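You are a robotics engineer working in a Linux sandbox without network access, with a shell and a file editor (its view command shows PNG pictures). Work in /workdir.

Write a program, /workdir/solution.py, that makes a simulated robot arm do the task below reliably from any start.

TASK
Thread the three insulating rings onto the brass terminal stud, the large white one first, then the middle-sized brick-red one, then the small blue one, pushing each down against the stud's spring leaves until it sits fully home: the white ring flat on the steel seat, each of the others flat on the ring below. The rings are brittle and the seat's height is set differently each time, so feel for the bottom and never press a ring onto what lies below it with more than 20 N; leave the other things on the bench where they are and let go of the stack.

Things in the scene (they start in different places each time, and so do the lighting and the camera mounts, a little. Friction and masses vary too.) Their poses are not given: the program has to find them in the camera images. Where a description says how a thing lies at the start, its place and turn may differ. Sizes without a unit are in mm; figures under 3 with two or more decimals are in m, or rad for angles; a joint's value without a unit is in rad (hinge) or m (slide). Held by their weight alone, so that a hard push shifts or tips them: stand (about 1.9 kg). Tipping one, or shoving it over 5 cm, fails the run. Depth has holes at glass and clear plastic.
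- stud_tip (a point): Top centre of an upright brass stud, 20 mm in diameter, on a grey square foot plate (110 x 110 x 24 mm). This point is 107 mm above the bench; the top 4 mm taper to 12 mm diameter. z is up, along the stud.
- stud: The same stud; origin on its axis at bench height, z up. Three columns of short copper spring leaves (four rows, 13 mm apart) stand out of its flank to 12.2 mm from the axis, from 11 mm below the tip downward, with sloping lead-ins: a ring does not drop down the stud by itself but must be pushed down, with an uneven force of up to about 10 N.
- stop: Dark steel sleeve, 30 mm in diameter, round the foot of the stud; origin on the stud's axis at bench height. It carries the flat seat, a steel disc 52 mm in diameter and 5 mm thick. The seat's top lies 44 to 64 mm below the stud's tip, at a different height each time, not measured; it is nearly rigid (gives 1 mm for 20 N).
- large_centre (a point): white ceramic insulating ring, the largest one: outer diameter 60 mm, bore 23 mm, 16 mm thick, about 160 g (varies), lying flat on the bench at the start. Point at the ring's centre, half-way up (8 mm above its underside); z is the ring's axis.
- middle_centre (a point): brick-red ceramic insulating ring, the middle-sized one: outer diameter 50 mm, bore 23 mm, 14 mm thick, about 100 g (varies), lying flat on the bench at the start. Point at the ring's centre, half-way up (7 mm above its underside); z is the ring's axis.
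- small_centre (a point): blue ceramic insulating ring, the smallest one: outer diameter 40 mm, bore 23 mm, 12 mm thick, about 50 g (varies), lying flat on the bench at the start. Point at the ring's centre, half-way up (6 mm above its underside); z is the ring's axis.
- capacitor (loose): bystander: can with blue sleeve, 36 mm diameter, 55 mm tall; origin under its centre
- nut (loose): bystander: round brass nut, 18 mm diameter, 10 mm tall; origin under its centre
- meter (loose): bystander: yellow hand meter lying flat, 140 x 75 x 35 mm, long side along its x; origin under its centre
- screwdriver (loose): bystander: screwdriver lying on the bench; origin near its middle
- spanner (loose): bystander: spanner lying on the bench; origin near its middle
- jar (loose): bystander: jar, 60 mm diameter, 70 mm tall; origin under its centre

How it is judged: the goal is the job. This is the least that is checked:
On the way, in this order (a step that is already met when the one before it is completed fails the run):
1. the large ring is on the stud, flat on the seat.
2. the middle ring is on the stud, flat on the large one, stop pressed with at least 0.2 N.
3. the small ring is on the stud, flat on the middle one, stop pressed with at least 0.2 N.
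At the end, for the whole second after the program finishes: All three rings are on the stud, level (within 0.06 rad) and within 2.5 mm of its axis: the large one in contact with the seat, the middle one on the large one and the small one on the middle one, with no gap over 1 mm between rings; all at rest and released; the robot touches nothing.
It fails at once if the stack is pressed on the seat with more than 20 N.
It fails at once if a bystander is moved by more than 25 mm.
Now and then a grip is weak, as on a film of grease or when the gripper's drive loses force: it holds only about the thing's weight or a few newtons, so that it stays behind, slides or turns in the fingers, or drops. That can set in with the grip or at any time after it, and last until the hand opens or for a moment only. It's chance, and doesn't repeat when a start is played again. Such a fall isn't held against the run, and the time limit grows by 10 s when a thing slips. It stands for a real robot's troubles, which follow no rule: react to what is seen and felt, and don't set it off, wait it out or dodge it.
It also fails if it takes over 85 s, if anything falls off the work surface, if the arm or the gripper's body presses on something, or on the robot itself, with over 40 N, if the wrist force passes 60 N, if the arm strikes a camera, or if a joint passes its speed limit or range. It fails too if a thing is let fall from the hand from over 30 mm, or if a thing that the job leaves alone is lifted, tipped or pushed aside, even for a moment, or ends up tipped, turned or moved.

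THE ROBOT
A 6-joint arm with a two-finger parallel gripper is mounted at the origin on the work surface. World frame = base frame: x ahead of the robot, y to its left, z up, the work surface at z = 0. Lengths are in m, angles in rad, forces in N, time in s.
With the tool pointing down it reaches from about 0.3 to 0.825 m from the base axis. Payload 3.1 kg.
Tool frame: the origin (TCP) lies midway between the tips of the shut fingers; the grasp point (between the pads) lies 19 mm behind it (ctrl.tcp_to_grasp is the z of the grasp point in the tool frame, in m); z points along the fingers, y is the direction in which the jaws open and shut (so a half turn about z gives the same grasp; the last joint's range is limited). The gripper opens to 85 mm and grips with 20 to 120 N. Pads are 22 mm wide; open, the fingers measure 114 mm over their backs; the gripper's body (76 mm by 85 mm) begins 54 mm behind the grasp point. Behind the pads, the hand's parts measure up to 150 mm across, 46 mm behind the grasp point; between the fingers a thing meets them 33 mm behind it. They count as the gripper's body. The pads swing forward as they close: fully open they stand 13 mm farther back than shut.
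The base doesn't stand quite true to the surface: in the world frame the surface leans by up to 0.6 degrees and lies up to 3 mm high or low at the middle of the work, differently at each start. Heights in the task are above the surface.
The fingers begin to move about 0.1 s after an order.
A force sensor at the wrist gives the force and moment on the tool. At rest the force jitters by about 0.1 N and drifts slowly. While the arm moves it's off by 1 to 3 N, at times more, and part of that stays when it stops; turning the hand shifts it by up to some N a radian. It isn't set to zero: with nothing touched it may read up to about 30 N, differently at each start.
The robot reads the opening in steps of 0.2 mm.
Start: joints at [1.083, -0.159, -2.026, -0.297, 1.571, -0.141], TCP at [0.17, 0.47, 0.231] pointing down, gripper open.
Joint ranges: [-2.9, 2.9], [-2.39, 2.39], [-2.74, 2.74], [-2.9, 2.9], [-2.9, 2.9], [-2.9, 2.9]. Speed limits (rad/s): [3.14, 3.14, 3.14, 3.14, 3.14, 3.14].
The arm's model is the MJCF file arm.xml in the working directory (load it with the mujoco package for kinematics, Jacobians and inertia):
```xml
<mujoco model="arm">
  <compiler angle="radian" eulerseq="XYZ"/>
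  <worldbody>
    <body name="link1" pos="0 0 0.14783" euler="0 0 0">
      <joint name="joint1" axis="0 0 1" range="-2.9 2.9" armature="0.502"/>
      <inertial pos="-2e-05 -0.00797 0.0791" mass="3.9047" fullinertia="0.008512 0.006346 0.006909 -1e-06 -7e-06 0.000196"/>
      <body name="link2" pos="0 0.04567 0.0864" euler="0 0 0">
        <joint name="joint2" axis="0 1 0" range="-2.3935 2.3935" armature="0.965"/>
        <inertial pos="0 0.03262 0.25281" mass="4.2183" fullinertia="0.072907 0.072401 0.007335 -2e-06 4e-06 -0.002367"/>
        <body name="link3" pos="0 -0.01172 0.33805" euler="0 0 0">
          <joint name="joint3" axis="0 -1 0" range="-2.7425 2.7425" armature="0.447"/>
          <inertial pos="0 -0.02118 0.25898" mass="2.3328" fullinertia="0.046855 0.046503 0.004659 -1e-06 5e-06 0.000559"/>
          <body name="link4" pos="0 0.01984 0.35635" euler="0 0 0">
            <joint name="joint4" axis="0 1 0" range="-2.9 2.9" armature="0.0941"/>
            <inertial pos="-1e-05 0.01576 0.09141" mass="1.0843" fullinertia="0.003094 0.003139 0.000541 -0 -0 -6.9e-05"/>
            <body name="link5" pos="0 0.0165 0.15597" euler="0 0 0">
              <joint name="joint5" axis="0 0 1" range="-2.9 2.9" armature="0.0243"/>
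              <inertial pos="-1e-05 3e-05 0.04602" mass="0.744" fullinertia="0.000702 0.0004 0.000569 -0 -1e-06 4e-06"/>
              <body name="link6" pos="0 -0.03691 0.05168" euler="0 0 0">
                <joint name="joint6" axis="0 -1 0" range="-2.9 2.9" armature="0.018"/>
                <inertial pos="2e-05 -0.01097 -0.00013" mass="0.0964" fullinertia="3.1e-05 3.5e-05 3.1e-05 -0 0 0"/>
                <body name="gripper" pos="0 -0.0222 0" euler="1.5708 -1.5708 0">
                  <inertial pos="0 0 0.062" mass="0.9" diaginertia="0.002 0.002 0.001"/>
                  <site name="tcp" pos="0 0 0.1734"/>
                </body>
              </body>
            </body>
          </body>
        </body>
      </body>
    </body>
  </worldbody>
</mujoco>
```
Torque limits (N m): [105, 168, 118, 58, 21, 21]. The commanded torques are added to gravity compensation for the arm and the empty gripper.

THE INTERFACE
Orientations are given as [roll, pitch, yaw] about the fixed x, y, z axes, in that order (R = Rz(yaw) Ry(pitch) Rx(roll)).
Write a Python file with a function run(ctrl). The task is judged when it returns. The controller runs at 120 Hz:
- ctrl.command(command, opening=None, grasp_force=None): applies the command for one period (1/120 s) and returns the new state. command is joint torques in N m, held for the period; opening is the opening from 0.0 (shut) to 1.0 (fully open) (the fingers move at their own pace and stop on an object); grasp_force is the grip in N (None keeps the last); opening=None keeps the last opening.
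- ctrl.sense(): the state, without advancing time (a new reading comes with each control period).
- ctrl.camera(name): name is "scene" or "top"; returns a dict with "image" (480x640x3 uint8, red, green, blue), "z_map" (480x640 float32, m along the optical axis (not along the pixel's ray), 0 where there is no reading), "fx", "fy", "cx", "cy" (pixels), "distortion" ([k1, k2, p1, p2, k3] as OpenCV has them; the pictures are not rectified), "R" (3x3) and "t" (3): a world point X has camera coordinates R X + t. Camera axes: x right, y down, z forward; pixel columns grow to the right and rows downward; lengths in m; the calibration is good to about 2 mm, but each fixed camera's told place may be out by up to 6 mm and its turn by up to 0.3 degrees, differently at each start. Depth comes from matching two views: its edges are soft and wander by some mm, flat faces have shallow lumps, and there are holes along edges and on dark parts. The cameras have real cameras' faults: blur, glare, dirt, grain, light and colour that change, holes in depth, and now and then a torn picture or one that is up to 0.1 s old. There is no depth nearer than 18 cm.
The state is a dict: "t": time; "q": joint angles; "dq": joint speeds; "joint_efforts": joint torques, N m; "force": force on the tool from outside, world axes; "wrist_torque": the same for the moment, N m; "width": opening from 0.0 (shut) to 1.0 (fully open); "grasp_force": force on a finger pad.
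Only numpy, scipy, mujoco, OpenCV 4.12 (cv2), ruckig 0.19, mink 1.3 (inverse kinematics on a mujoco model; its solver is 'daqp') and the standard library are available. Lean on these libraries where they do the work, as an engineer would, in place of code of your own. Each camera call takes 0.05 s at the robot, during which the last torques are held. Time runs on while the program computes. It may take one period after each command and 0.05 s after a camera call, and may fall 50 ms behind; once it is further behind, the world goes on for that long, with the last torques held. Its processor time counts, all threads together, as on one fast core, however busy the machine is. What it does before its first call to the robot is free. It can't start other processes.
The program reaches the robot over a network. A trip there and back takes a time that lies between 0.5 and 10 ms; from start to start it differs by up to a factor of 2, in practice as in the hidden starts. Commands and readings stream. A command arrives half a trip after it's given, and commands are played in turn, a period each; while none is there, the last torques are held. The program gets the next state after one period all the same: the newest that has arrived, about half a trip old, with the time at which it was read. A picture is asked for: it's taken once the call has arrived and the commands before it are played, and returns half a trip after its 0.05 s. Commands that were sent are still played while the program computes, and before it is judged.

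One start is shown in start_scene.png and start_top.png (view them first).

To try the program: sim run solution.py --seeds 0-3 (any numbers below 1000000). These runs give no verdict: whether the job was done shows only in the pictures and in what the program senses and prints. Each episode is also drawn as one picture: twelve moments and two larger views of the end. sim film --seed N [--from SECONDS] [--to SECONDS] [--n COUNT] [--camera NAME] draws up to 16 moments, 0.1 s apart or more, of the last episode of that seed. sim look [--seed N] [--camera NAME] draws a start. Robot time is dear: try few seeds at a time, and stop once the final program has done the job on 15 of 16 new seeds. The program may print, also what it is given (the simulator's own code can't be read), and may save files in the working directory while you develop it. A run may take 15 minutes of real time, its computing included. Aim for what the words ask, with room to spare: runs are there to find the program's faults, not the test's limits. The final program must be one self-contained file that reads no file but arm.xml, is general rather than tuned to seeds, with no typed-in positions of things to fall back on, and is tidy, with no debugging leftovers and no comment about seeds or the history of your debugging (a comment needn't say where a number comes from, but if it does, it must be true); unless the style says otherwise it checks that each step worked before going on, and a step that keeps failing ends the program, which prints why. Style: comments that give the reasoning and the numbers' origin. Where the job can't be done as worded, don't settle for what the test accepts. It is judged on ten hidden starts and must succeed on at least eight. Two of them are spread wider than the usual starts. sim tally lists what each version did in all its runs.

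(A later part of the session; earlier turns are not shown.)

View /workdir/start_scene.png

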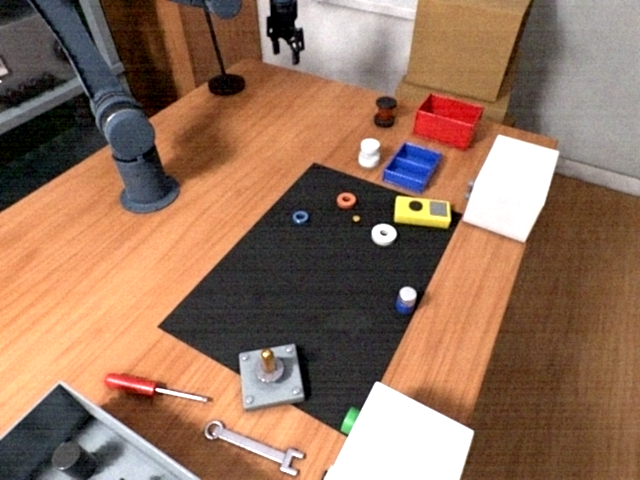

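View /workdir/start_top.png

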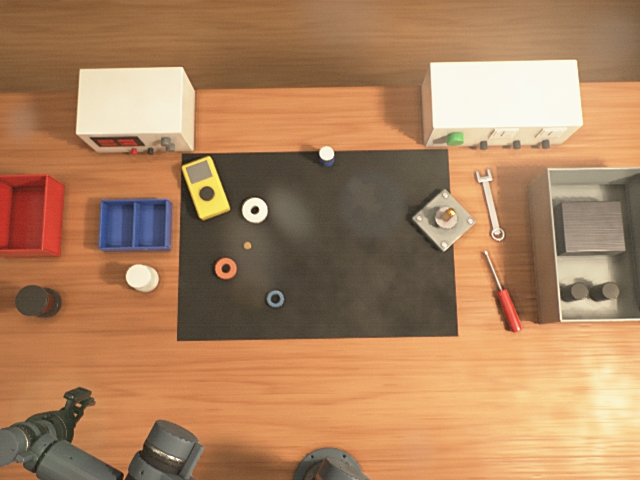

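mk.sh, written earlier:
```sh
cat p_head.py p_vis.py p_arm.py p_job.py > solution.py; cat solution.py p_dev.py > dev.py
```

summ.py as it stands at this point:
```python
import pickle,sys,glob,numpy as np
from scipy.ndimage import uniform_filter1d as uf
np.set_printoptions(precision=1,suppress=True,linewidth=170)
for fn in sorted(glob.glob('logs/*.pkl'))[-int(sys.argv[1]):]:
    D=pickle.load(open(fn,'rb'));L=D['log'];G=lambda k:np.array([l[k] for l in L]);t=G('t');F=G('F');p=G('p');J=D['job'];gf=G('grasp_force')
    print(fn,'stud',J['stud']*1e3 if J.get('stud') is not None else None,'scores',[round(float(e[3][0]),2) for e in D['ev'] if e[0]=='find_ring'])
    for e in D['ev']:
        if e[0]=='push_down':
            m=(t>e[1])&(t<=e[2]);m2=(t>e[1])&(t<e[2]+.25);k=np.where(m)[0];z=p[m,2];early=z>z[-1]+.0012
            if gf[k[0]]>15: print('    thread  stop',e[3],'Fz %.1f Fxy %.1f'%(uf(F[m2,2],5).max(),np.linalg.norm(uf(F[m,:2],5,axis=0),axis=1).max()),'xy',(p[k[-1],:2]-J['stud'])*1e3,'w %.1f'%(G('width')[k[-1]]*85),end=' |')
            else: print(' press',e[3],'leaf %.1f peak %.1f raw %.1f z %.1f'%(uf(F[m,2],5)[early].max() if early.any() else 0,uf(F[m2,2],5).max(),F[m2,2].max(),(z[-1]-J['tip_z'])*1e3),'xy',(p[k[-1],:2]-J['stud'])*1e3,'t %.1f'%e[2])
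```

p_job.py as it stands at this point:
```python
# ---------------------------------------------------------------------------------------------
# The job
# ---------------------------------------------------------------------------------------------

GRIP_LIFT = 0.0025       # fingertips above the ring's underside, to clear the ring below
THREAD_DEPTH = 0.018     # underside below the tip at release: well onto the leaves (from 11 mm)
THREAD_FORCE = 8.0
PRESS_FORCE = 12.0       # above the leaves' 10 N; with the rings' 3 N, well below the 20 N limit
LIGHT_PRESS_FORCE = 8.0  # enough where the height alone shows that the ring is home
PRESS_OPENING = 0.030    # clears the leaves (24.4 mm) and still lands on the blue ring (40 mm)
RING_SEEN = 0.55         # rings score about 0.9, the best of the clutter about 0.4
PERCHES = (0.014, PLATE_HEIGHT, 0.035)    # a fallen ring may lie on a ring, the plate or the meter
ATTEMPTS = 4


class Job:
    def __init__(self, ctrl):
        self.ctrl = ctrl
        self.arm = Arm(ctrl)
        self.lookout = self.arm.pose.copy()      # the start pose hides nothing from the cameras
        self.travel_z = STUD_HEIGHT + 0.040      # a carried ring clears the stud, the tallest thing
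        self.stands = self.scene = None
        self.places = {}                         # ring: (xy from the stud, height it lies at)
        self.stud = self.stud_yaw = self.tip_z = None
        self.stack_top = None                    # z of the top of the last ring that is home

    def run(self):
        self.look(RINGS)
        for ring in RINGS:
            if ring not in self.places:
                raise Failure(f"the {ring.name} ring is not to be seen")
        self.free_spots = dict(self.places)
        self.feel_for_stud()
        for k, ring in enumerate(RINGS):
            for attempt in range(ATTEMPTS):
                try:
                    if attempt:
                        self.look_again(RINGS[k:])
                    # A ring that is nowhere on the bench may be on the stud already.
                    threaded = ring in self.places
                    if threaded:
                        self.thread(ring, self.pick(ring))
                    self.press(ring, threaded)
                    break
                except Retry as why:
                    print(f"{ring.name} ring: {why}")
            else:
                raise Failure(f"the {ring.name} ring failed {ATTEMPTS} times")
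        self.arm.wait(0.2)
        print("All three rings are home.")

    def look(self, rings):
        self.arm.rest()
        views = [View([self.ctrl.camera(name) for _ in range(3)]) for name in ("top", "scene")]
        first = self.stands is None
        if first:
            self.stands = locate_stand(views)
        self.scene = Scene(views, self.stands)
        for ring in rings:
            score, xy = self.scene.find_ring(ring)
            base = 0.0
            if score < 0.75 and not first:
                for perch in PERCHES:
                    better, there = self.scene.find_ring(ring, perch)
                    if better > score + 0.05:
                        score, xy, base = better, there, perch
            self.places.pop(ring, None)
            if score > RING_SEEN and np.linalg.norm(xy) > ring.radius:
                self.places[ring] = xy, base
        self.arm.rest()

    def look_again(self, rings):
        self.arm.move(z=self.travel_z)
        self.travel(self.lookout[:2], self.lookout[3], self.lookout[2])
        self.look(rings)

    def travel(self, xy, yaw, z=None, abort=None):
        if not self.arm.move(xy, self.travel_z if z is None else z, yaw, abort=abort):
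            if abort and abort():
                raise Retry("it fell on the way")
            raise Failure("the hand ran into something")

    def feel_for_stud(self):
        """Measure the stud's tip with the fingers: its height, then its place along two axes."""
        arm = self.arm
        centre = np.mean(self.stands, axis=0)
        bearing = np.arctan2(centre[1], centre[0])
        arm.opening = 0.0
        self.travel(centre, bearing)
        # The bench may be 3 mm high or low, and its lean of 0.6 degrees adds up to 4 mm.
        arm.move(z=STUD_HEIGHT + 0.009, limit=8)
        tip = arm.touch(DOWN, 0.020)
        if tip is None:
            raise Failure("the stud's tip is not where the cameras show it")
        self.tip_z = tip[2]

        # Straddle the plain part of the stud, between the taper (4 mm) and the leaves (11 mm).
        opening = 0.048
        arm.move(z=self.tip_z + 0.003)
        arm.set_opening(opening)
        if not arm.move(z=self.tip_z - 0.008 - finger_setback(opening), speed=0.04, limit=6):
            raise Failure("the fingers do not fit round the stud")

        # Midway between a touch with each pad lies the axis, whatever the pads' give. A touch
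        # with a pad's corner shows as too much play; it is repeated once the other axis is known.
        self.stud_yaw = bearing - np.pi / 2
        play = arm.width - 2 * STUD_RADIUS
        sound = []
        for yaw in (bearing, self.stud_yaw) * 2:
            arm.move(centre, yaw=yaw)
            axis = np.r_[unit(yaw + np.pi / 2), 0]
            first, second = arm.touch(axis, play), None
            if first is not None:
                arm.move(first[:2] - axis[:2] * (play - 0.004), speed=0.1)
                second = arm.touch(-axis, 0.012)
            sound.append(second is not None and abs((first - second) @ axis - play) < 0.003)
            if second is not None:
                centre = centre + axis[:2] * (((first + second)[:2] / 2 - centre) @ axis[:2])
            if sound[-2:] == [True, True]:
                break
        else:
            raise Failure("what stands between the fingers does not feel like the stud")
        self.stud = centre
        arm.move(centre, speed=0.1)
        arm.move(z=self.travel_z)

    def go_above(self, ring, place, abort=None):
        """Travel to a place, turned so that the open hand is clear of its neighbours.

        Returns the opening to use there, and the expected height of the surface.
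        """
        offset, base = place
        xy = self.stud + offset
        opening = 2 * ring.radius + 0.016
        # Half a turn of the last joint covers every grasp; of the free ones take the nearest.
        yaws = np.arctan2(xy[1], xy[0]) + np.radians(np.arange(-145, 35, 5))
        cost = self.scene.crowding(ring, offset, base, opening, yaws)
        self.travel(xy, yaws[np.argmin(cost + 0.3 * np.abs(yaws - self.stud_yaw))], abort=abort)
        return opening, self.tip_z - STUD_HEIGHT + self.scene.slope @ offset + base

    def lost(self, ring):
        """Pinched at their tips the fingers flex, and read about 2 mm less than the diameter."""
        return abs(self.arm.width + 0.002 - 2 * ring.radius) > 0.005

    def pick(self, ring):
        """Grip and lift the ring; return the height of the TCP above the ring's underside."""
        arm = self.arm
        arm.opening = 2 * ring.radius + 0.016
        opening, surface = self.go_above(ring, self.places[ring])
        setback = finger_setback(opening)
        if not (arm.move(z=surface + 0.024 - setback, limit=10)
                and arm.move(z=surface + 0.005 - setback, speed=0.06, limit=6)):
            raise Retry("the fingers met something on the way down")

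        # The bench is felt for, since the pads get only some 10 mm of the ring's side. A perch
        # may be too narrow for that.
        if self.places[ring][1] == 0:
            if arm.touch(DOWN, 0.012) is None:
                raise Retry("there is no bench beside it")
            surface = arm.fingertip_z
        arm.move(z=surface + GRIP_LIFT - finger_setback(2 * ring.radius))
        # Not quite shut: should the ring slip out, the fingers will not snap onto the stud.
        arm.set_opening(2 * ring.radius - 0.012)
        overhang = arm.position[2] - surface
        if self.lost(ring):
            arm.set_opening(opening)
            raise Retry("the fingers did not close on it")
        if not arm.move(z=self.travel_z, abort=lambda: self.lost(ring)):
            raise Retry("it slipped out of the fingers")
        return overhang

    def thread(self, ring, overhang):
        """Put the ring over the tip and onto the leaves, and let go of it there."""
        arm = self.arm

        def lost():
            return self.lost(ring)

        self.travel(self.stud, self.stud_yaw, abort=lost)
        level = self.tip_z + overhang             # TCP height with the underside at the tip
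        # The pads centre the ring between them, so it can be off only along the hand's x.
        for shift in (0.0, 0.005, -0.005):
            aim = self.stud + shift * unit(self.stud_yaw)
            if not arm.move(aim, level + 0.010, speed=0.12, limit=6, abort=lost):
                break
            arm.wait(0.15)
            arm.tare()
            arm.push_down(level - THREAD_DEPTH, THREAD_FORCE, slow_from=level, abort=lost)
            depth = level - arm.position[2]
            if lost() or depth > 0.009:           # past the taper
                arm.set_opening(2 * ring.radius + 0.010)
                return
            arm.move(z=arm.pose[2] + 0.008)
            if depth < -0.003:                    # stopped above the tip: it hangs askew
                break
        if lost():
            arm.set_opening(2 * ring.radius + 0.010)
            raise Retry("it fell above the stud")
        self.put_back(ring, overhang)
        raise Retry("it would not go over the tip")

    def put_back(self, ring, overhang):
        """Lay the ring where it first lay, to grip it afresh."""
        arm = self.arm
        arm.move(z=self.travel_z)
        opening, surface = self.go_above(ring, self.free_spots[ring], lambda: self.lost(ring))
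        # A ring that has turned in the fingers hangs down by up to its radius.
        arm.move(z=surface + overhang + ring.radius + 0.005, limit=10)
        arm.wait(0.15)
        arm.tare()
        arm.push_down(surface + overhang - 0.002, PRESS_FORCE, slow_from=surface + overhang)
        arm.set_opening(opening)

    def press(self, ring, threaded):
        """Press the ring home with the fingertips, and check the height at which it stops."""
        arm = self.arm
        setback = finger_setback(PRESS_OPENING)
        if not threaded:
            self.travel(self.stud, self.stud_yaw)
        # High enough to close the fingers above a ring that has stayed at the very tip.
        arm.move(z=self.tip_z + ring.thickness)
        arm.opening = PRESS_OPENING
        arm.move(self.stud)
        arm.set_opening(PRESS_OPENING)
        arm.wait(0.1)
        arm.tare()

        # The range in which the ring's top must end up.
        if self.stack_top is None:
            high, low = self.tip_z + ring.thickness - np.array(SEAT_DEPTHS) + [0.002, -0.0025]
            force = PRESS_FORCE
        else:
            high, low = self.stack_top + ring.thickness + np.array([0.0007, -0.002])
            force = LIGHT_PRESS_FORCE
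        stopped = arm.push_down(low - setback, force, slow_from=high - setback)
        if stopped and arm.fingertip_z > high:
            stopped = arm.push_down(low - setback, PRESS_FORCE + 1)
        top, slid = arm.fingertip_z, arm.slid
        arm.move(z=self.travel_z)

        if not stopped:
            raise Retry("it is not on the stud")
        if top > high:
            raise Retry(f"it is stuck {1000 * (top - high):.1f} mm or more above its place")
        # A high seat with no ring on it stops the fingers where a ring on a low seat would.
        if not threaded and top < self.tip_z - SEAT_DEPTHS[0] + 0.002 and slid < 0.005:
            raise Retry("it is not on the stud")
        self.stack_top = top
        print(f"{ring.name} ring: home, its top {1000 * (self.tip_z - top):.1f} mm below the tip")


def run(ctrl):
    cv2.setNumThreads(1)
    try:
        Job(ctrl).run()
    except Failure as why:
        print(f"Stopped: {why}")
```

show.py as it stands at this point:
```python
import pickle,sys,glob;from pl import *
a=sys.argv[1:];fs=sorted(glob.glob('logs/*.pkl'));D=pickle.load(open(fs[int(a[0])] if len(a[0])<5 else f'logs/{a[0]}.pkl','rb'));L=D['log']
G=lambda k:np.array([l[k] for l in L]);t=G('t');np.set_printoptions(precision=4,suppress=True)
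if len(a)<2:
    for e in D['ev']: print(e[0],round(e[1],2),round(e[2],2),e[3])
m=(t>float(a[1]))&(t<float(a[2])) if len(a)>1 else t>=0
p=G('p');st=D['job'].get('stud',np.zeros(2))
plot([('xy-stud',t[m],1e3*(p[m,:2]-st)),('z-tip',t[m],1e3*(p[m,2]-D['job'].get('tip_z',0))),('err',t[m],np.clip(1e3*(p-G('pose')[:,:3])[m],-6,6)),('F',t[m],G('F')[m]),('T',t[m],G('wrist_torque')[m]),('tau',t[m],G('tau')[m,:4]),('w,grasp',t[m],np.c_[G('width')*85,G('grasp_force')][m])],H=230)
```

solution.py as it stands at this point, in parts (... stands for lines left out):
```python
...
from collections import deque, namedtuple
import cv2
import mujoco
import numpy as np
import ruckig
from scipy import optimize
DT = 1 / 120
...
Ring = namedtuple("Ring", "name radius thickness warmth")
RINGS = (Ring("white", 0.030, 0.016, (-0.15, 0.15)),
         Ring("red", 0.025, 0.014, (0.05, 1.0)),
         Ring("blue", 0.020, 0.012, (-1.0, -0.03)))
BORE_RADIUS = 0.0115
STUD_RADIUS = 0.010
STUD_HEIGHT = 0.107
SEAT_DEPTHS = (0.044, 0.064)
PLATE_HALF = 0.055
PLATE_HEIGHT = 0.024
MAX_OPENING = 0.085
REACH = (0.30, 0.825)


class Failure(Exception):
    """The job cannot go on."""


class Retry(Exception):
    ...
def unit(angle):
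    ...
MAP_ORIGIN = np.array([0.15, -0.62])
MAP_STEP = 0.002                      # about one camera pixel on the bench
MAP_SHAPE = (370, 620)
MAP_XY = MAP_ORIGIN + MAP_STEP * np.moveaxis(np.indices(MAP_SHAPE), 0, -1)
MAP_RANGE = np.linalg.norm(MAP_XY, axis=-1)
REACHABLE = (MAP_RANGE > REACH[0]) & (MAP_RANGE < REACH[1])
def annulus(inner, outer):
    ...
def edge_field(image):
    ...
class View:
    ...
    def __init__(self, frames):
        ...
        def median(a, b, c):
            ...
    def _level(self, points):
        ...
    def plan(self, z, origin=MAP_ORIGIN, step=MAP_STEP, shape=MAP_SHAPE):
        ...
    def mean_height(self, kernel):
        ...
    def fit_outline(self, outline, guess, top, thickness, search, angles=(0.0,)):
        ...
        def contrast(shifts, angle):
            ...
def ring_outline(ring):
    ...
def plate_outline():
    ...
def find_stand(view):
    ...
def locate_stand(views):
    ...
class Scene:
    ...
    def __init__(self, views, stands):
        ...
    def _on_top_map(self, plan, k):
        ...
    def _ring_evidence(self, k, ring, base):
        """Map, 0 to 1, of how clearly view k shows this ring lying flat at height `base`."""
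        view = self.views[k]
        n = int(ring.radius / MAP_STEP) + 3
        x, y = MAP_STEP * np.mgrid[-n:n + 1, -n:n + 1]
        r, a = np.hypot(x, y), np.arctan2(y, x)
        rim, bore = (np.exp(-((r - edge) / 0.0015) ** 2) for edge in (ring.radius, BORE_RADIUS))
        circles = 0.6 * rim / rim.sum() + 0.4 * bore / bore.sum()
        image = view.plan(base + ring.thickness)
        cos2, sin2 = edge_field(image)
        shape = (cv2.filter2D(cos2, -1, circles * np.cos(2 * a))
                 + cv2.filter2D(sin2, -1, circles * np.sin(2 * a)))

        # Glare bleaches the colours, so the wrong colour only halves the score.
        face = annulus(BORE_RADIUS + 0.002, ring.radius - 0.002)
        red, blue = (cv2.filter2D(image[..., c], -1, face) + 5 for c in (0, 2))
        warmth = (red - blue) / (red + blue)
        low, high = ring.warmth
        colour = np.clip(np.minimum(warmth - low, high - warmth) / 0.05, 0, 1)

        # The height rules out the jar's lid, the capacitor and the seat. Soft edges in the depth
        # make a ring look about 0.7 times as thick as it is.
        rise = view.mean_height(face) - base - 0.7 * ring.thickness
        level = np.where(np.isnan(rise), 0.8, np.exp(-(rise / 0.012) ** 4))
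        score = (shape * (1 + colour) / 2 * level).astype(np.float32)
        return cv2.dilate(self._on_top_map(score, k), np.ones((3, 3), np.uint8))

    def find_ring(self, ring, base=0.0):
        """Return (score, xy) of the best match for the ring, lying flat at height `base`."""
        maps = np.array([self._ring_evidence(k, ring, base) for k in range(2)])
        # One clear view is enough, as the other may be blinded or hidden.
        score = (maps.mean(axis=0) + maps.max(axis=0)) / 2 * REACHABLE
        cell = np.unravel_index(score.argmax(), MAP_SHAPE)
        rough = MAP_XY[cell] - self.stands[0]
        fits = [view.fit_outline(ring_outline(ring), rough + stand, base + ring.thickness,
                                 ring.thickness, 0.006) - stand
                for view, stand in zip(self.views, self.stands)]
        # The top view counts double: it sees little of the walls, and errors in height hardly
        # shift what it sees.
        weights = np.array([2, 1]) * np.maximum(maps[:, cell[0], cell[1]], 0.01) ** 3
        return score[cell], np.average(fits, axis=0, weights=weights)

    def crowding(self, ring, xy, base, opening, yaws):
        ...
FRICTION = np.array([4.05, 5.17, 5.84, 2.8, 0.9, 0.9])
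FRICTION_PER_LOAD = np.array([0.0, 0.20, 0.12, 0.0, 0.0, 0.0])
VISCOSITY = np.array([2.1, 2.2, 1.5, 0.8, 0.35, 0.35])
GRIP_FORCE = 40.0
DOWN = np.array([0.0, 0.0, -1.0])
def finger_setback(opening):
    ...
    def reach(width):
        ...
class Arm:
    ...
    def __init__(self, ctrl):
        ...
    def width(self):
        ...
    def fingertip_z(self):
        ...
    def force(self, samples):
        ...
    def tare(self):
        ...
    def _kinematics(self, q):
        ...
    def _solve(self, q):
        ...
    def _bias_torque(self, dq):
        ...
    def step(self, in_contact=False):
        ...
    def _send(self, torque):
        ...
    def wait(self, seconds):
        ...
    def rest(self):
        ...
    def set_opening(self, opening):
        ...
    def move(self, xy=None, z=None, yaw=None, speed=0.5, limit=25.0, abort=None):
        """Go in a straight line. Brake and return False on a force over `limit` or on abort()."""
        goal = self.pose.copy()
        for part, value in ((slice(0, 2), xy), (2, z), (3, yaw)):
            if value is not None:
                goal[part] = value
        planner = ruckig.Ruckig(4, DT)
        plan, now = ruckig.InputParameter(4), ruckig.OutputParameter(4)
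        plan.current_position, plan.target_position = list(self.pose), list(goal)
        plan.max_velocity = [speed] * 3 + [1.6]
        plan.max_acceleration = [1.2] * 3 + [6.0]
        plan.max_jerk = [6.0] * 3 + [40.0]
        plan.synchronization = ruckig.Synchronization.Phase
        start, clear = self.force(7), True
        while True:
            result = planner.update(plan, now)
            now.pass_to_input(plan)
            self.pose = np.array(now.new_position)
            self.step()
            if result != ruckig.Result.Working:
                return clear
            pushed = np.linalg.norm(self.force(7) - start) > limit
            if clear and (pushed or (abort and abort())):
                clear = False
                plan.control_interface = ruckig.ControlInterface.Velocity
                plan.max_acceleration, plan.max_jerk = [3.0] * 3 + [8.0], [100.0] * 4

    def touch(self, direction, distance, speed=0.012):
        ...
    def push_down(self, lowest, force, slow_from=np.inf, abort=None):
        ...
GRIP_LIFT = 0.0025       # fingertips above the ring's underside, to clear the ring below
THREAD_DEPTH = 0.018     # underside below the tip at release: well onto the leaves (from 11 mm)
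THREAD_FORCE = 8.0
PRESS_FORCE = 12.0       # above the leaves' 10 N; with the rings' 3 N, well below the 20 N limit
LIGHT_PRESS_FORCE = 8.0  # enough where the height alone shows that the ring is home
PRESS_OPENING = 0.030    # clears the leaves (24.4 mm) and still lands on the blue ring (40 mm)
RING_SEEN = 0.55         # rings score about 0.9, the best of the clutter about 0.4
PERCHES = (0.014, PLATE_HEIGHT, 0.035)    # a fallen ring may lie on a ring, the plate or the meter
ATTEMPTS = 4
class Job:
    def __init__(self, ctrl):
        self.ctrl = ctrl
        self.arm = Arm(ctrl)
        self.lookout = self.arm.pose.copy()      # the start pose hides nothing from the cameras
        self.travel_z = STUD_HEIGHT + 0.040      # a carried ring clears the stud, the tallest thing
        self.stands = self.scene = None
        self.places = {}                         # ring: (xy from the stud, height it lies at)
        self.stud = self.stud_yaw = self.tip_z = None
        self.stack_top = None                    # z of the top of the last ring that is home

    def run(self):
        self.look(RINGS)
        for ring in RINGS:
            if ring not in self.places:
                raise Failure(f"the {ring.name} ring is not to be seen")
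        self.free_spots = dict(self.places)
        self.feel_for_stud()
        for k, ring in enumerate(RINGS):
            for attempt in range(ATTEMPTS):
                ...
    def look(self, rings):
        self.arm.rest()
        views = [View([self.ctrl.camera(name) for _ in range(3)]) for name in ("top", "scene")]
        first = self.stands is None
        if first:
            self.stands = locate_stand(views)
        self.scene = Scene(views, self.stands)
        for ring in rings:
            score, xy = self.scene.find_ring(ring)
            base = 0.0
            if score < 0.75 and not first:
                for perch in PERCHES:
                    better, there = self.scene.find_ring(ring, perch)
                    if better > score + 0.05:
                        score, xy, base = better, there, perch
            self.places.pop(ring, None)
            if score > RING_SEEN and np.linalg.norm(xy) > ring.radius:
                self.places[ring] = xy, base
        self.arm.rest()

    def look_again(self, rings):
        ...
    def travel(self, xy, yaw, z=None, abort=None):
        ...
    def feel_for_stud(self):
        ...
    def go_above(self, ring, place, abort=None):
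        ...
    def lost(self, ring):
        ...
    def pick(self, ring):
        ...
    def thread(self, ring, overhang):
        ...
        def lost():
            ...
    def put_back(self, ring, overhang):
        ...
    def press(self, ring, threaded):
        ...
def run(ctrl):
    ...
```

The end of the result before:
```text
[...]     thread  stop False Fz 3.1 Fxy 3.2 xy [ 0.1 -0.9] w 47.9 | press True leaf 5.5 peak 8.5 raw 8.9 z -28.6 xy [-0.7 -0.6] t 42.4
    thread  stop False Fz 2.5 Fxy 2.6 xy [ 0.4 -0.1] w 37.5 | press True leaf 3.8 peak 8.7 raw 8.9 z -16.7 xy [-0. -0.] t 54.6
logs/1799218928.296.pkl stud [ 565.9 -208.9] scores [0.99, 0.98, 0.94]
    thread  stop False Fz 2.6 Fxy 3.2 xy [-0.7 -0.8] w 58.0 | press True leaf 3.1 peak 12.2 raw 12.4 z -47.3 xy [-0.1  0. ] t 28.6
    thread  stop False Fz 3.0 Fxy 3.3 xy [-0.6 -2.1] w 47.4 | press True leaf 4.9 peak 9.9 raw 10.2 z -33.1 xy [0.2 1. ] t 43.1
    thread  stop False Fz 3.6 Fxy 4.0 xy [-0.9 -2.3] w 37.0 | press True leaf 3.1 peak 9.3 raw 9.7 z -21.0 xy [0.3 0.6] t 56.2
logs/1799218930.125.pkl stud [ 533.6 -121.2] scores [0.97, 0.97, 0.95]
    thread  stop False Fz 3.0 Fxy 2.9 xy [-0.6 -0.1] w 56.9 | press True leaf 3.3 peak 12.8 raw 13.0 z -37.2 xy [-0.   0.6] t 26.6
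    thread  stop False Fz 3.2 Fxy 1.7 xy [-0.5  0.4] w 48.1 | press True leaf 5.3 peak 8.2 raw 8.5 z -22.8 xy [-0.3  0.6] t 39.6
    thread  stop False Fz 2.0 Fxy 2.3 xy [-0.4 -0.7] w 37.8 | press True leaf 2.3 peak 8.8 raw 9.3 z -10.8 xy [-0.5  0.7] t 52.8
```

```bash
cd /workdir; python - <<'E'
s=open('summ.py').read()
s=s.replace(",'t %.1f'%e[2])",",'back %.2f'%(1e3*(p[k[-1]+np.argmax(gf[k[-1]:]<.05),2]-z[-1])),'t %.1f'%e[2])")
open('summ.py','w').write(s)
E
python summ.py 4 | grep -o 'back [0-9.-]*' | xargs; sed -i 's/^LIGHT_PRESS_FORCE = 8.0  #/LIGHT_PRESS_FORCE = 9.5  #/' p_job.py; sh mk.sh; sim run dev.py --seeds 5-12 | grep -v 'drawn\|printed'; python summ.py 8
```

```text
back 0.59 back 0.37 back 0.41 back 0.84 back 0.23 back 0.35 back 0.92 back 0.49 back 0.44 back 0.61 back 0.36 back 0.28
seed 5: ran (56.41 s, 0.98 s of it while the program computed)
  peaks (forces smoothed over 0.04 s; joint_speed as a share of its limit): {'wrist_N': 9.43, 'joint_speed': 0.53}
    white ring: home, its top 47.5 mm below the tip
    red ring: home, its top 33.2 mm below the tip
    blue ring: home, its top 21.3 mm below the tip
    All three rings are home.
    log 1799219058.337 stud err [[1.6, -1.1], [-1.0, 4.9]]
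seed 6: ran (55.84 s, 1.03 s of it while the program computed)
  peaks (forces smoothed over 0.04 s; joint_speed as a share of its limit): {'wrist_N': 9.44, 'joint_speed': 0.53}
    white ring: home, its top 28.8 mm below the tip
    red ring: home, its top 14.5 mm below the tip
    blue ring: home, its top 2.6 mm below the tip
    All three rings are home.
    log 1799219067.631 stud err [[2.2, -0.5], [-3.2, -0.5]]
seed 7: ran (56.27 s, 1.02 s of it while the program computed)
  peaks (forces smoothed over 0.04 s; joint_speed as a share of its limit): {'wrist_N': 9.07, 'joint_speed': 0.53}
    white ring: home, its top 42.6 mm below the tip
    red ring: home, its top 28.4 mm below the tip
    blue ring: home, its top 16.3 mm below the tip
    All three rings are home.
    log 1799219064.470 stud err [[-2.5, -0.5], [3.1, -3.5]]
seed 8: ran (53.71 s, 1.05 s of it while the program computed)
  peaks (forces smoothed over 0.04 s; joint_speed as a share of its limit): {'wrist_N': 8.74, 'joint_speed': 0.54}
    white ring: home, its top 31.1 mm below the tip
    red ring: home, its top 16.9 mm below the tip
    blue ring: home, its top 4.9 mm below the tip
    All three rings are home.
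    log 1799219055.408 stud err [[2.1, 5.3], [-5.4, 3.5]]
seed 9: ran (56.33 s, 1.07 s of it while the program computed)
  peaks (forces smoothed over 0.04 s; joint_speed as a share of its limit): {'wrist_N': 9.71, 'joint_speed': 0.53}
    white ring: home, its top 34.1 mm below the tip
    red ring: home, its top 19.9 mm below the tip
    blue ring: home, its top 8.0 mm below the tip
    All three rings are home.
    log 1799219167.071 stud err [[-6.4, -1.9], [3.9, -3.9]]
seed 10: ran (57.31 s, 1.19 s of it while the program computed)
  peaks (forces smoothed over 0.04 s; joint_speed as a share of its limit): {'wrist_N': 9.52, 'joint_speed': 0.53}
    white ring: home, its top 38.2 mm below the tip
    red ring: home, its top 23.9 mm below the tip
    blue ring: home, its top 12.0 mm below the tip
    All three rings are home.
    log 1799219174.887 stud err [[0.7, -4.1], [-3.5, -5.8]]
seed 11: ran (59.57 s, 1.13 s of it while the program computed)
  peaks (forces smoothed over 0.04 s; joint_speed as a share of its limit): {'wrist_N': 9.03, 'joint_speed': 0.54}
    white ring: home, its top 45.6 mm below the tip
    red ring: home, its top 31.4 mm below the tip
    blue ring: home, its top 19.4 mm below the tip
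    All three rings are home.
    log 1799219177.879 stud err [[7.2, 1.0], [6.0, 3.0]]
seed 12: ran (56.23 s, 1.14 s of it while the program computed)
  peaks (forces smoothed over 0.04 s; joint_speed as a share of its limit): {'wrist_N': 8.85, 'joint_speed': 0.54}
    white ring: home, its top 41.6 mm below the tip
    red ring: home, its top 27.4 mm below the tip
    blue ring: home, its top 15.4 mm below the tip
    All three rings are home.
    log 1799219183.374 stud err [[0.4, -4.7], [-2.1, -0.1]]
8 run
logs/1799219055.408.pkl stud [ 474.1 -113.8] scores [0.92, 0.98, 0.97]
    thread  stop False Fz 2.6 Fxy 2.4 xy [0.1 1.4] w 57.0 | press True leaf 3.5 peak 12.3 raw 13.0 z -31.8 xy [-0.4  0.7] back 0.90 t 27.1
    thread  stop False Fz 2.7 Fxy 1.7 xy [-0.3 -0.4] w 48.2 | press True leaf 4.7 peak 9.7 raw 9.8 z -17.5 xy [-0.4 -0.3] back 0.27 t 39.6
    thread  stop True Fz 10.2 Fxy 3.2 xy [0.  0.4] w 37.5 | press True leaf 0.9 peak 9.9 raw 10.0 z -5.5 xy [-0.   0.1] back 0.46 t 51.4
logs/1799219058.337.pkl stud [477.6 -41.3] scores [0.96, 0.98, 0.85]
    thread  stop False Fz 2.4 Fxy 2.7 xy [-0.9 -1.1] w 57.8 | press True leaf 3.4 peak 13.0 raw 13.3 z -48.1 xy [-0.   0.3] back 0.86 t 28.1
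    thread  stop False Fz 2.9 Fxy 1.9 xy [-0.5 -0.4] w 48.4 | press True leaf 5.4 peak 9.7 raw 10.0 z -33.8 xy [-0.4  0.6] back 0.37 t 41.2
    thread  stop False Fz 2.2 Fxy 0.9 xy [-0.2 -1.2] w 37.5 | press True leaf 3.9 peak 10.7 raw 11.0 z -21.9 xy [-0.2 -0. ] back 0.47 t 54.0
logs/1799219064.470.pkl stud [ 564.7 -111.6] scores [0.99, 0.98, 0.97]
    thread  stop False Fz 2.8 Fxy 2.9 xy [-0.8 -0.7] w 58.5 | press True leaf 3.8 peak 12.7 raw 13.2 z -43.2 xy [-0.1  0.8] back 0.76 t 27.4
    thread  stop False Fz 3.1 Fxy 2.8 xy [-0.3 -0.4] w 48.2 | press True leaf 4.8 peak 10.3 raw 10.7 z -29.0 xy [-0.1  0.9] back 0.28 t 41.0
    thread  stop False Fz 2.6 Fxy 2.3 xy [-0.4 -1.1] w 37.8 | press True leaf 3.7 peak 10.2 raw 10.4 z -16.9 xy [-0.1  1. ] back 0.39 t 53.8
logs/1799219067.631.pkl stud [ 530. -298.] scores [0.96, 0.96, 0.95]
    thread  stop False Fz 2.5 Fxy 3.7 xy [-0.2 -0.5] w 57.0 | press True leaf 3.4 peak 13.2 raw 13.7 z -29.4 xy [-0.3 -0. ] back 0.92 t 28.1
    thread  stop False Fz 3.0 Fxy 2.9 xy [-0.4 -0.4] w 47.8 | press True leaf 5.1 peak 10.6 raw 11.3 z -15.2 xy [-0.8 -0.2] back 0.30 t 41.8
    thread  stop True Fz 8.7 Fxy 3.7 xy [ 0.2 -0.5] w 37.3 | press True leaf 0.8 peak 10.4 raw 10.8 z -3.3 xy [-0.3 -0.1] back 0.45 t 53.5
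logs/1799219167.071.pkl stud [ 648.  -228.5] scores [0.92, 0.97, 0.6]
    thread  stop False Fz 2.6 Fxy 3.4 xy [0.6 1.2] w 57.2 | press True leaf 3.0 peak 13.3 raw 13.6 z -34.7 xy [-0.1  0.6] back 0.59 t 27.1
    thread  stop False Fz 2.9 Fxy 2.6 xy [0.1 0.7] w 47.4 | press True leaf 4.0 peak 10.6 raw 10.8 z -20.5 xy [0.  0.6] back 0.31 t 40.6
    thread  stop False Fz 2.1 Fxy 1.6 xy [0.2 0.7] w 37.3 | press True leaf 1.1 peak 9.7 raw 9.9 z -8.6 xy [0.6 0.4] back 0.39 t 54.0
logs/1799219174.887.pkl stud [ 502.8 -259.9] scores [0.99, 0.98, 0.96]
    thread  stop False Fz 2.0 Fxy 3.5 xy [-0.6 -0.7] w 57.2 | press True leaf 3.3 peak 13.3 raw 13.7 z -38.8 xy [-0.4  0.1] back 0.77 t 27.5
    thread  stop False Fz 2.8 Fxy 1.9 xy [0.1 0.6] w 47.9 | press True leaf 4.6 peak 9.8 raw 10.4 z -24.5 xy [-0.3  0.9] back 0.37 t 41.9
    thread  stop False Fz 2.6 Fxy 2.6 xy [-0.4 -0.6] w 37.8 | press True leaf 2.2 peak 10.3 raw 10.5 z -12.6 xy [-0.4 -0.2] back 0.32 t 54.9
logs/1799219177.879.pkl stud [ 457.4 -276.1] scores [0.96, 0.85, 0.87]
    thread  stop False Fz 2.3 Fxy 1.1 xy [-0.7  0.5] w 58.5 | press True leaf 3.4 peak 12.5 raw 12.7 z -46.2 xy [-0.1  0. ] back 0.69 t 29.8
    thread  stop False Fz 3.6 Fxy 3.1 xy [-0.  -0.4] w 47.9 | press True leaf 4.9 peak 10.0 raw 10.3 z -32.0 xy [-0.3 -0.1] back 0.28 t 43.4
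    thread  stop False Fz 2.4 Fxy 1.2 xy [-0.6  0.3] w 37.7 | press True leaf 4.1 peak 10.8 raw 11.1 z -20.0 xy [-0.1 -0. ] back 0.31 t 57.1
logs/1799219183.374.pkl stud [ 494.1 -156.4] scores [0.97, 0.97, 0.95]
    thread  stop False Fz 2.6 Fxy 2.4 xy [-0.2  0.4] w 57.0 | press True leaf 3.5 peak 12.6 raw 13.0 z -42.2 xy [-0.5 -0.3] back 0.78 t 27.4
    thread  stop False Fz 2.9 Fxy 2.8 xy [-0.3 -0.6] w 48.2 | press True leaf 3.9 peak 9.7 raw 10.1 z -28.0 xy [-0.4 -0.4] back 0.37 t 40.9
    thread  stop False Fz 2.2 Fxy 3.3 xy [-0.1 -0.7] w 37.3 | press True leaf 3.1 peak 9.6 raw 10.3 z -16.0 xy [-0.3 -0.5] back 0.45 t 53.8
```

```bash
cd /workdir; cat > c.py <<'E'
import pickle,glob
exec(open('solution.py').read())
np.set_printoptions(precision=2,suppress=True,linewidth=170)
ims=[]
for fn in sorted(glob.glob('logs/*.pkl'))[1:]:
    D=pickle.load(open(fn,'rb'));L=D['log'];G=lambda k:np.array([l[k] for l in L]);t=G('t');gf=G('grasp_force');w=G('width')*85
    pk=[e for e in D['ev'] if e[0]=='pick'];th=[e for e in D['ev'] if e[0]=='thread'];o=[]
    for a,b in zip(pk,th):
        m=(t>a[2]-.8)&(t<b[2]-.25);o+=[gf[m].min(),np.ptp(w[m]),a[3]*1e3]
    V=[View(f) for f in D['fr'][:2]];S=Scene(V,locate_stand(V));P=[S.find_ring(r)[1]+S.stands[0] for r in RINGS]
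    far=np.all([np.linalg.norm(MAP_XY-p,axis=-1)>.03 for p in P],axis=0)*REACHABLE;sc=[]
    for r in RINGS:
        m=np.array([S._ring_evidence(k,r,0) for k in range(2)]);sc.append(((m.mean(0)+m.max(0))/2*far).max())
    print(np.array(o),'clutter',np.array(sc),'box h %.3f'%np.percentile(S.height[MAP_XY[...,0]>.75],99),'q3',abs(G('q')[:,2]).max().round(2),'q6',abs(G('q')[:,5]).max().round(2))
    if abs(D['job']['stud'][0]-.648)<.002 or abs(D['job']['stud'][0]-.4574)<.002:
        ims.append(np.hstack([V[0].plan(.012)[...,::-1],V[1].plan(.012)[...,::-1],np.dstack([S.marked*255,(S.height>.009)*255,np.clip(S.height*1500,0,255)])]))
cv2.imwrite('m.png',np.vstack(ims).astype('u1'))
E
python c.py
```

View /workdir/m.png

```text
[43.07  0.   -1.85 41.37  0.   -0.06 41.89  0.    1.41] clutter [0.35 0.29 0.36] box h 0.133 q3 2.41 q6 2.31
[43.12  0.   -1.73 41.34  0.    0.16 40.12  0.    1.48] clutter [0.35 0.3  0.31] box h 0.133 q3 2.3 q6 1.89
[43.04  0.   -1.8  41.31  0.    0.06  7.25  1.44  1.16] clutter [0.34 0.29 0.35] box h 0.133 q3 2.46 q6 2.15
[51.87  0.   -1.85 41.37  0.    0.05 40.14  0.    1.53] clutter [0.34 0.3  0.29] box h 0.133 q3 2.39 q6 1.79
[44.33  0.   -1.93 41.35  0.    0.11 40.42  0.16  1.34] clutter [0.31 0.31 0.34] box h 0.132 q3 2.45 q6 2.22
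[43.06  0.   -1.77 41.38  0.    0.02 40.09  0.    1.55] clutter [0.31 0.33 0.34] box h 0.133 q3 2.41 q6 1.87
[43.14  0.   -1.76 41.39  0.   -0.04 40.12  0.    1.38] clutter [0.35 0.28 0.36] box h 0.132 q3 2.4 q6 2.04
[45.36  0.   -1.82 41.31  0.    0.03 41.74  0.    1.27] clutter [0.35 0.26 0.24] box h 0.131 q3 2.46 q6 2.23
[44.32  0.   -1.84 42.02  0.   -0.13 40.97  0.    1.5 ] clutter [0.34 0.28 0.24] box h 0.133 q3 2.34 q6 1.98
[44.15  0.   -1.98 41.35  0.    0.06 40.13  0.    1.53] clutter [0.35 0.32 0.33] box h 0.133 q3 2.47 q6 2.4
[43.15  0.   -1.78 41.3   0.    0.19 40.14  0.    1.59] clutter [0.34 0.32 0.32] box h 0.134 q3 2.52 q6 2.42
[45.71  0.   -1.95 41.39  0.   -0.09 41.19  0.    1.3 ] clutter [0.28 0.34 0.32] box h 0.132 q3 2.51 q6 2.06
```

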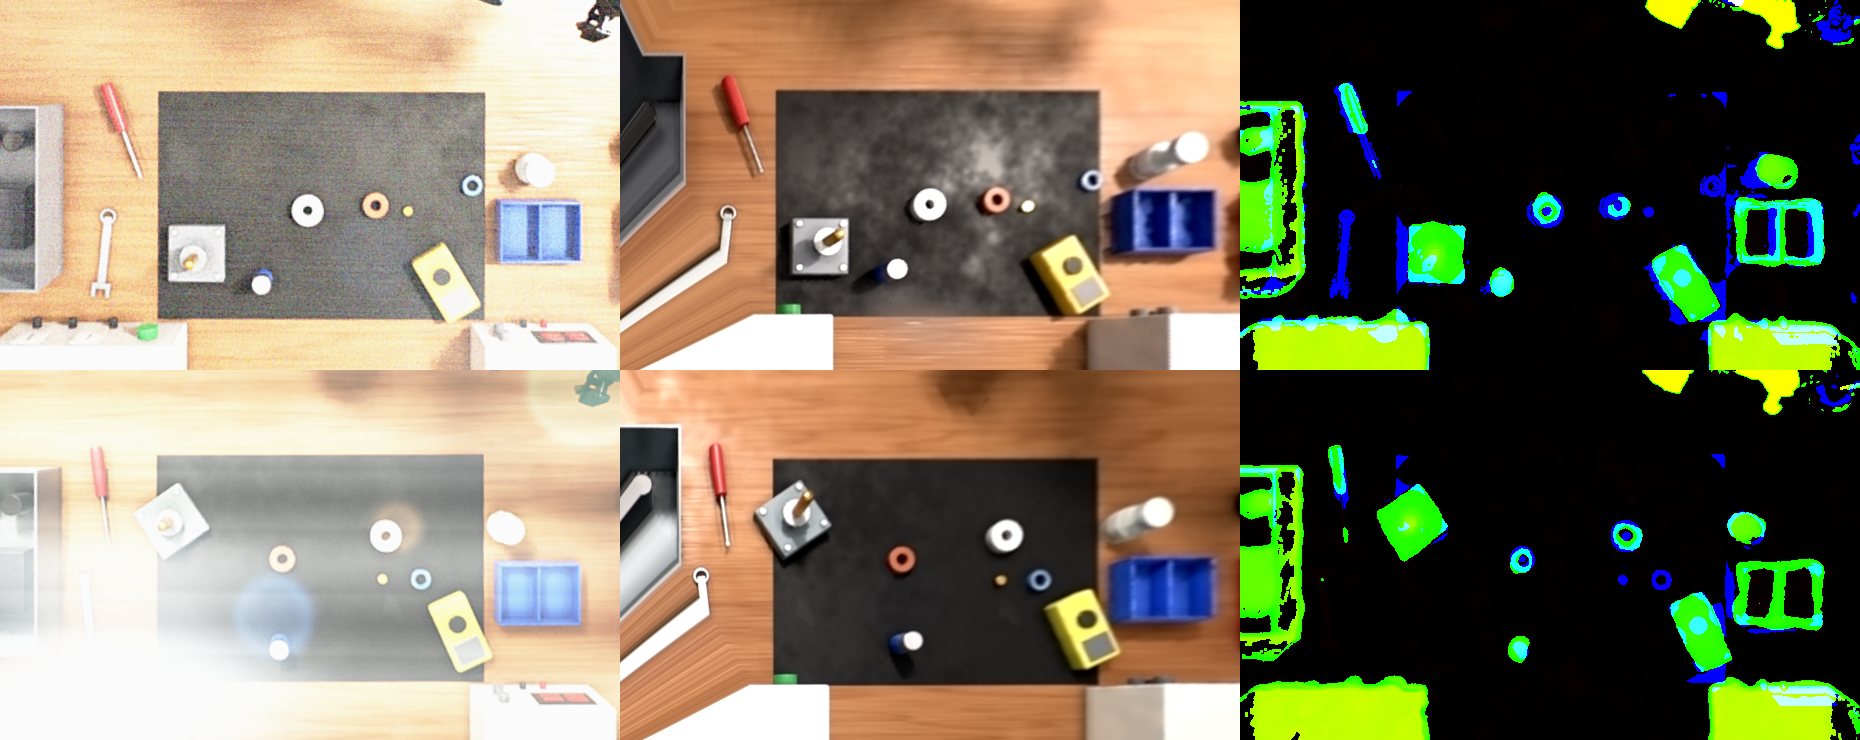

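```bash
cd /workdir; python - <<'E'
def edit(fn,pairs):
    s=open(fn).read()
    for a,b in pairs:
        assert s.count(a)==1,a
        s=s.replace(a,b)
    open(fn,'w').write(s)
edit('p_arm.py',[
('''        """Go in a straight line. Brake and return False on a force over `limit` or on abort()."""
''','''        """Go to a pose. Brake and return False on a force over `limit` or on abort().

        The path is straight in range and bearing from the base. A straight line on the bench
        could pass so near the base that the elbow would reach its limit.
        """
'''),
('''        planner = ruckig.Ruckig(4, DT)
''','''        ends = [[np.hypot(x, y), np.arctan2(y, x), *rest] for x, y, *rest in (self.pose, goal)]
        scale = np.array([1, 1 / max(ends[0][0], ends[1][0]), 1])
        planner = ruckig.Ruckig(4, DT)
'''),
("list(self.pose), list(goal)","ends"),
("[speed] * 3 + [1.6]","[*speed * scale, 1.6]"),("[1.2] * 3 + [6.0]","[*1.2 * scale, 6.0]"),("[6.0] * 3 + [40.0]","[*6.0 * scale, 40.0]"),
("[3.0] * 3 + [8.0], [100.0] * 4","[*2.5 * scale, 8.0], [60.0] * 4"),
("            self.pose = np.array(now.new_position)\n","            distance, bearing, *rest = now.new_position\n            self.pose = np.r_[distance * unit(bearing), rest]\n"),
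])
edit('p_head.py',[("REACH = (0.30, 0.825)","REACH = (0.345, 0.825)     # at bench height the elbow meets its limit at about 0.34")])
edit('p_vis.py',[("so the wrong colour only halves the score","so the wrong colour costs only a part of the score"),
("shape * (1 + colour) / 2 * level","shape * (0.65 + 0.35 * colour) * level"),
('''    def find_ring(self, ring, base=0.0):
        """Return (score, xy) of the best match for the ring, lying flat at height `base`."""
''','''    def find_ring(self, ring, base, taken):
        """Return (score, xy) of the best match for the ring, lying flat at height `base`.

        The places in `taken` are passed over: all rings have the same bore, so each one
        looks somewhat like the others.
        """
'''),
('''/ 2 * REACHABLE
        cell''','''/ 2 * REACHABLE
        for xy in taken:
            score[np.linalg.norm(MAP_XY - self.stands[0] - xy, axis=-1) < BORE_RADIUS] = 0
        cell''')])
edit('p_job.py',[('''        for ring in rings:
            score, xy = self.scene.find_ring(ring)
            base = 0.0
            if score < 0.75 and not first:
                for perch in PERCHES:
                    better, there = self.scene.find_ring(ring, perch)
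                    if better > score + 0.05:
                        score, xy, base = better, there, perch
            self.places.pop(ring, None)
            if score > RING_SEEN and np.linalg.norm(xy) > ring.radius:
                self.places[ring] = xy, base
''','''        self.places = {}
        for ring in rings:
            taken = [np.zeros(2)] + [xy for xy, _ in self.places.values()]
            score, xy = self.scene.find_ring(ring, 0.0, taken)
            base = 0.0
            if score < 0.75 and not first:
                for perch in PERCHES:
                    better, there = self.scene.find_ring(ring, perch, taken)
                    if better > score + 0.05:
                        score, xy, base = better, there, perch
            if score > RING_SEEN:
                self.places[ring] = xy, base
''')])
E
sh mk.sh; cat > c.py <<'E'
import pickle,glob
exec(open('solution.py').read())
np.set_printoptions(precision=2,suppress=True,linewidth=170)
for fn in sorted(glob.glob('logs/*.pkl'))[:13]:
    D=pickle.load(open(fn,'rb'))
    V=[View(f) for f in D['fr'][:2]];S=Scene(V,locate_stand(V));R=[S.find_ring(r,0,[]) for r in RINGS];P=[r[1] for r in R]
    print(np.array([r[0] for r in R]),'own removed',np.array([S.find_ring(r,0,[p+d for d in ([0,0],[.012,0],[-.012,0],[0,.012],[0,-.012])])[0] for r,p in zip(RINGS,P)]),'all removed',[np.array([S.find_ring(r,b,[p+d for p in P for d in ([0,0],[.012,0],[-.012,0],[0,.012],[0,-.012])]+[np.zeros(2)])[0] for r in RINGS]) for b in (0,.014,.024,.035)])
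E
python c.py
cat > p_inj.py <<'E'

_cnt=dict(t0=None,done=False)
_st=Arm._send; _pk=Job.pick; _ga=Job.go_above
def _pick(self,ring):
    self.cur=ring
    if MODE=='offset' and ring.name==WHO and not _cnt['done']: _cnt['off']=True
    return _pk(self,ring)
Job.pick=_pick
def _go(self,ring,place,abort=None):
    r=_ga(self,ring,place,abort)
    if _cnt.pop('off',None):
        _cnt['done']=True; self.arm.move(self.arm.pose[:2]+ARG*unit(self.arm.pose[3]))
    return r
Job.go_above=_go
def _inj(self,tq):
    J=JOB; r=getattr(J,'cur',None); o=self.opening
    if r and r.name==WHO and not _cnt['done'] and self.state['grasp_force']>20 and MODE!='offset':
        d=np.linalg.norm(self.position[:2]-J.stud); z=self.position[2]-J.tip_z
        if {'lift':z>-.104,'travel':d<ARG and z>.03,'thread':d<.01 and z<ARG}[MODE]: _cnt.update(t0=self.state['t'],done=True); print('inject',self.state['t'])
    if _cnt['t0'] and self.state['t']<_cnt['t0']+.25: self.opening=2*r.radius+.004
    _st(self,tq); self.opening=o
Arm._send=_inj
E
inj(){ (cat dev.py; echo "MODE,WHO,ARG='$1','$2',$3"; cat p_inj.py) > inj_$4.py; sim run inj_$4.py --seeds $4 | grep -v 'printed\| run$'; }; declare -f inj > inj.sh
inj travel white 0.12 20 > o1 & inj thread red 0.002 21 > o2 & inj offset blue 0.009 22 >o3 & wait; cat o1 o2 o3
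```

```text
[0.95 0.96 0.96] own removed [0.48 0.51 0.52] all removed [array([0.32, 0.33, 0.36], dtype=float32), array([0.38, 0.34, 0.33], dtype=float32), array([0.4 , 0.52, 0.54], dtype=float32), array([0.37, 0.27, 0.42], dtype=float32)]
[0.99 0.97 0.92] own removed [0.57 0.54 0.51] all removed [array([0.37, 0.3 , 0.36], dtype=float32), array([0.42, 0.41, 0.34], dtype=float32), array([0.46, 0.66, 0.57], dtype=float32), array([0.4 , 0.29, 0.51], dtype=float32)]
[0.98 0.95 0.97] own removed [0.52 0.51 0.53] all removed [array([0.35, 0.3 , 0.34], dtype=float32), array([0.45, 0.39, 0.31], dtype=float32), array([0.48, 0.61, 0.57], dtype=float32), array([0.41, 0.26, 0.56], dtype=float32)]
[0.99 0.98 0.94] own removed [0.55 0.5  0.56] all removed [array([0.34, 0.33, 0.35], dtype=float32), array([0.42, 0.41, 0.36], dtype=float32), array([0.46, 0.61, 0.56], dtype=float32), array([0.4, 0.3, 0.4], dtype=float32)]
[0.97 0.97 0.94] own removed [0.54 0.51 0.54] all removed [array([0.34, 0.31, 0.32], dtype=float32), array([0.39, 0.37, 0.32], dtype=float32), array([0.34, 0.51, 0.51], dtype=float32), array([0.28, 0.2 , 0.39], dtype=float32)]
[0.92 0.98 0.97] own removed [0.58 0.52 0.52] all removed [array([0.32, 0.31, 0.34], dtype=float32), array([0.41, 0.39, 0.33], dtype=float32), array([0.46, 0.6 , 0.56], dtype=float32), array([0.42, 0.31, 0.39], dtype=float32)]
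[0.96 0.98 0.89] own removed [0.59 0.52 0.53] all removed [array([0.32, 0.34, 0.36], dtype=float32), array([0.38, 0.27, 0.3 ], dtype=float32), array([0.41, 0.5 , 0.51], dtype=float32), array([0.33, 0.29, 0.45], dtype=float32)]
[0.99 0.98 0.97] own removed [0.55 0.55 0.57] all removed [array([0.35, 0.28, 0.36], dtype=float32), array([0.37, 0.51, 0.32], dtype=float32), array([0.4 , 0.71, 0.58], dtype=float32), array([0.4 , 0.26, 0.5 ], dtype=float32)]
[0.96 0.96 0.94] own removed [0.54 0.52 0.5 ] all removed [array([0.35, 0.26, 0.29], dtype=float32), array([0.34, 0.35, 0.31], dtype=float32), array([0.34, 0.56, 0.53], dtype=float32), array([0.39, 0.24, 0.47], dtype=float32)]
[0.92 0.96 0.66] own removed [0.46 0.42 0.5 ] all removed [array([0.34, 0.28, 0.31], dtype=float32), array([0.34, 0.3 , 0.33], dtype=float32), array([0.33, 0.46, 0.46], dtype=float32), array([0.35, 0.21, 0.39], dtype=float32)]
[0.99 0.98 0.96] own removed [0.56 0.46 0.55] all removed [array([0.36, 0.32, 0.33], dtype=float32), array([0.43, 0.49, 0.35], dtype=float32), array([0.45, 0.59, 0.56], dtype=float32), array([0.45, 0.2 , 0.47], dtype=float32)]
[0.96 0.89 0.9 ] own removed [0.73 0.54 0.51] all removed [array([0.35, 0.33, 0.34], dtype=float32), array([0.35, 0.37, 0.3 ], dtype=float32), array([0.36, 0.65, 0.56], dtype=float32), array([0.32, 0.29, 0.41], dtype=float32)]
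[0.97 0.97 0.95] own removed [0.54 0.52 0.54] all removed [array([0.28, 0.34, 0.34], dtype=float32), array([0.43, 0.5 , 0.38], dtype=float32), array([0.46, 0.59, 0.56], dtype=float32), array([0.49, 0.24, 0.46], dtype=float32)]
seed 20: ran (78.57 s, 2.28 s of it while the program computed)
  peaks (forces smoothed over 0.04 s; joint_speed as a share of its limit): {'wrist_N': 9.75, 'joint_speed': 0.53}
    inject 20.2083
    white ring: it fell on the way
    white ring: home, its top 40.5 mm below the tip
    red ring: home, its top 26.0 mm below the tip
    blue ring: it slipped out of the fingers
    blue ring: home, its top 14.1 mm below the tip
    All three rings are home.
    log 1799219508.378 stud err [[-0.0, 7.4], [-2.6, 3.9]]
seed 20 drawn, picture: /workdir/pics/film_32_20.png
seed 21: ran (56.38 s, 1.17 s of it while the program computed)
  peaks (forces smoothed over 0.04 s; joint_speed as a share of its limit): {'wrist_N': 9.81, 'joint_speed': 0.54}
    white ring: home, its top 35.8 mm below the tip
    inject 37.575
    red ring: home, its top 21.5 mm below the tip
    blue ring: home, its top 9.5 mm below the tip
    All three rings are home.
    log 1799219446.703 stud err [[-3.5, -7.0], [0.7, -0.1]]
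seed 21 drawn, picture: /workdir/pics/film_31_21.png
seed 22: ran (62.38 s, 1.13 s of it while the program computed)
  peaks (forces smoothed over 0.04 s; joint_speed as a share of its limit): {'wrist_N': 8.74, 'joint_speed': 0.54}
    white ring: home, its top 39.2 mm below the tip
    red ring: home, its top 24.9 mm below the tip
    blue ring: home, its top 13.0 mm below the tip
    All three rings are home.
    log 1799219465.564 stud err [[3.2, 1.1], [5.2, -3.1]]
seed 22 drawn, picture: /workdir/pics/film_30_22.png
```

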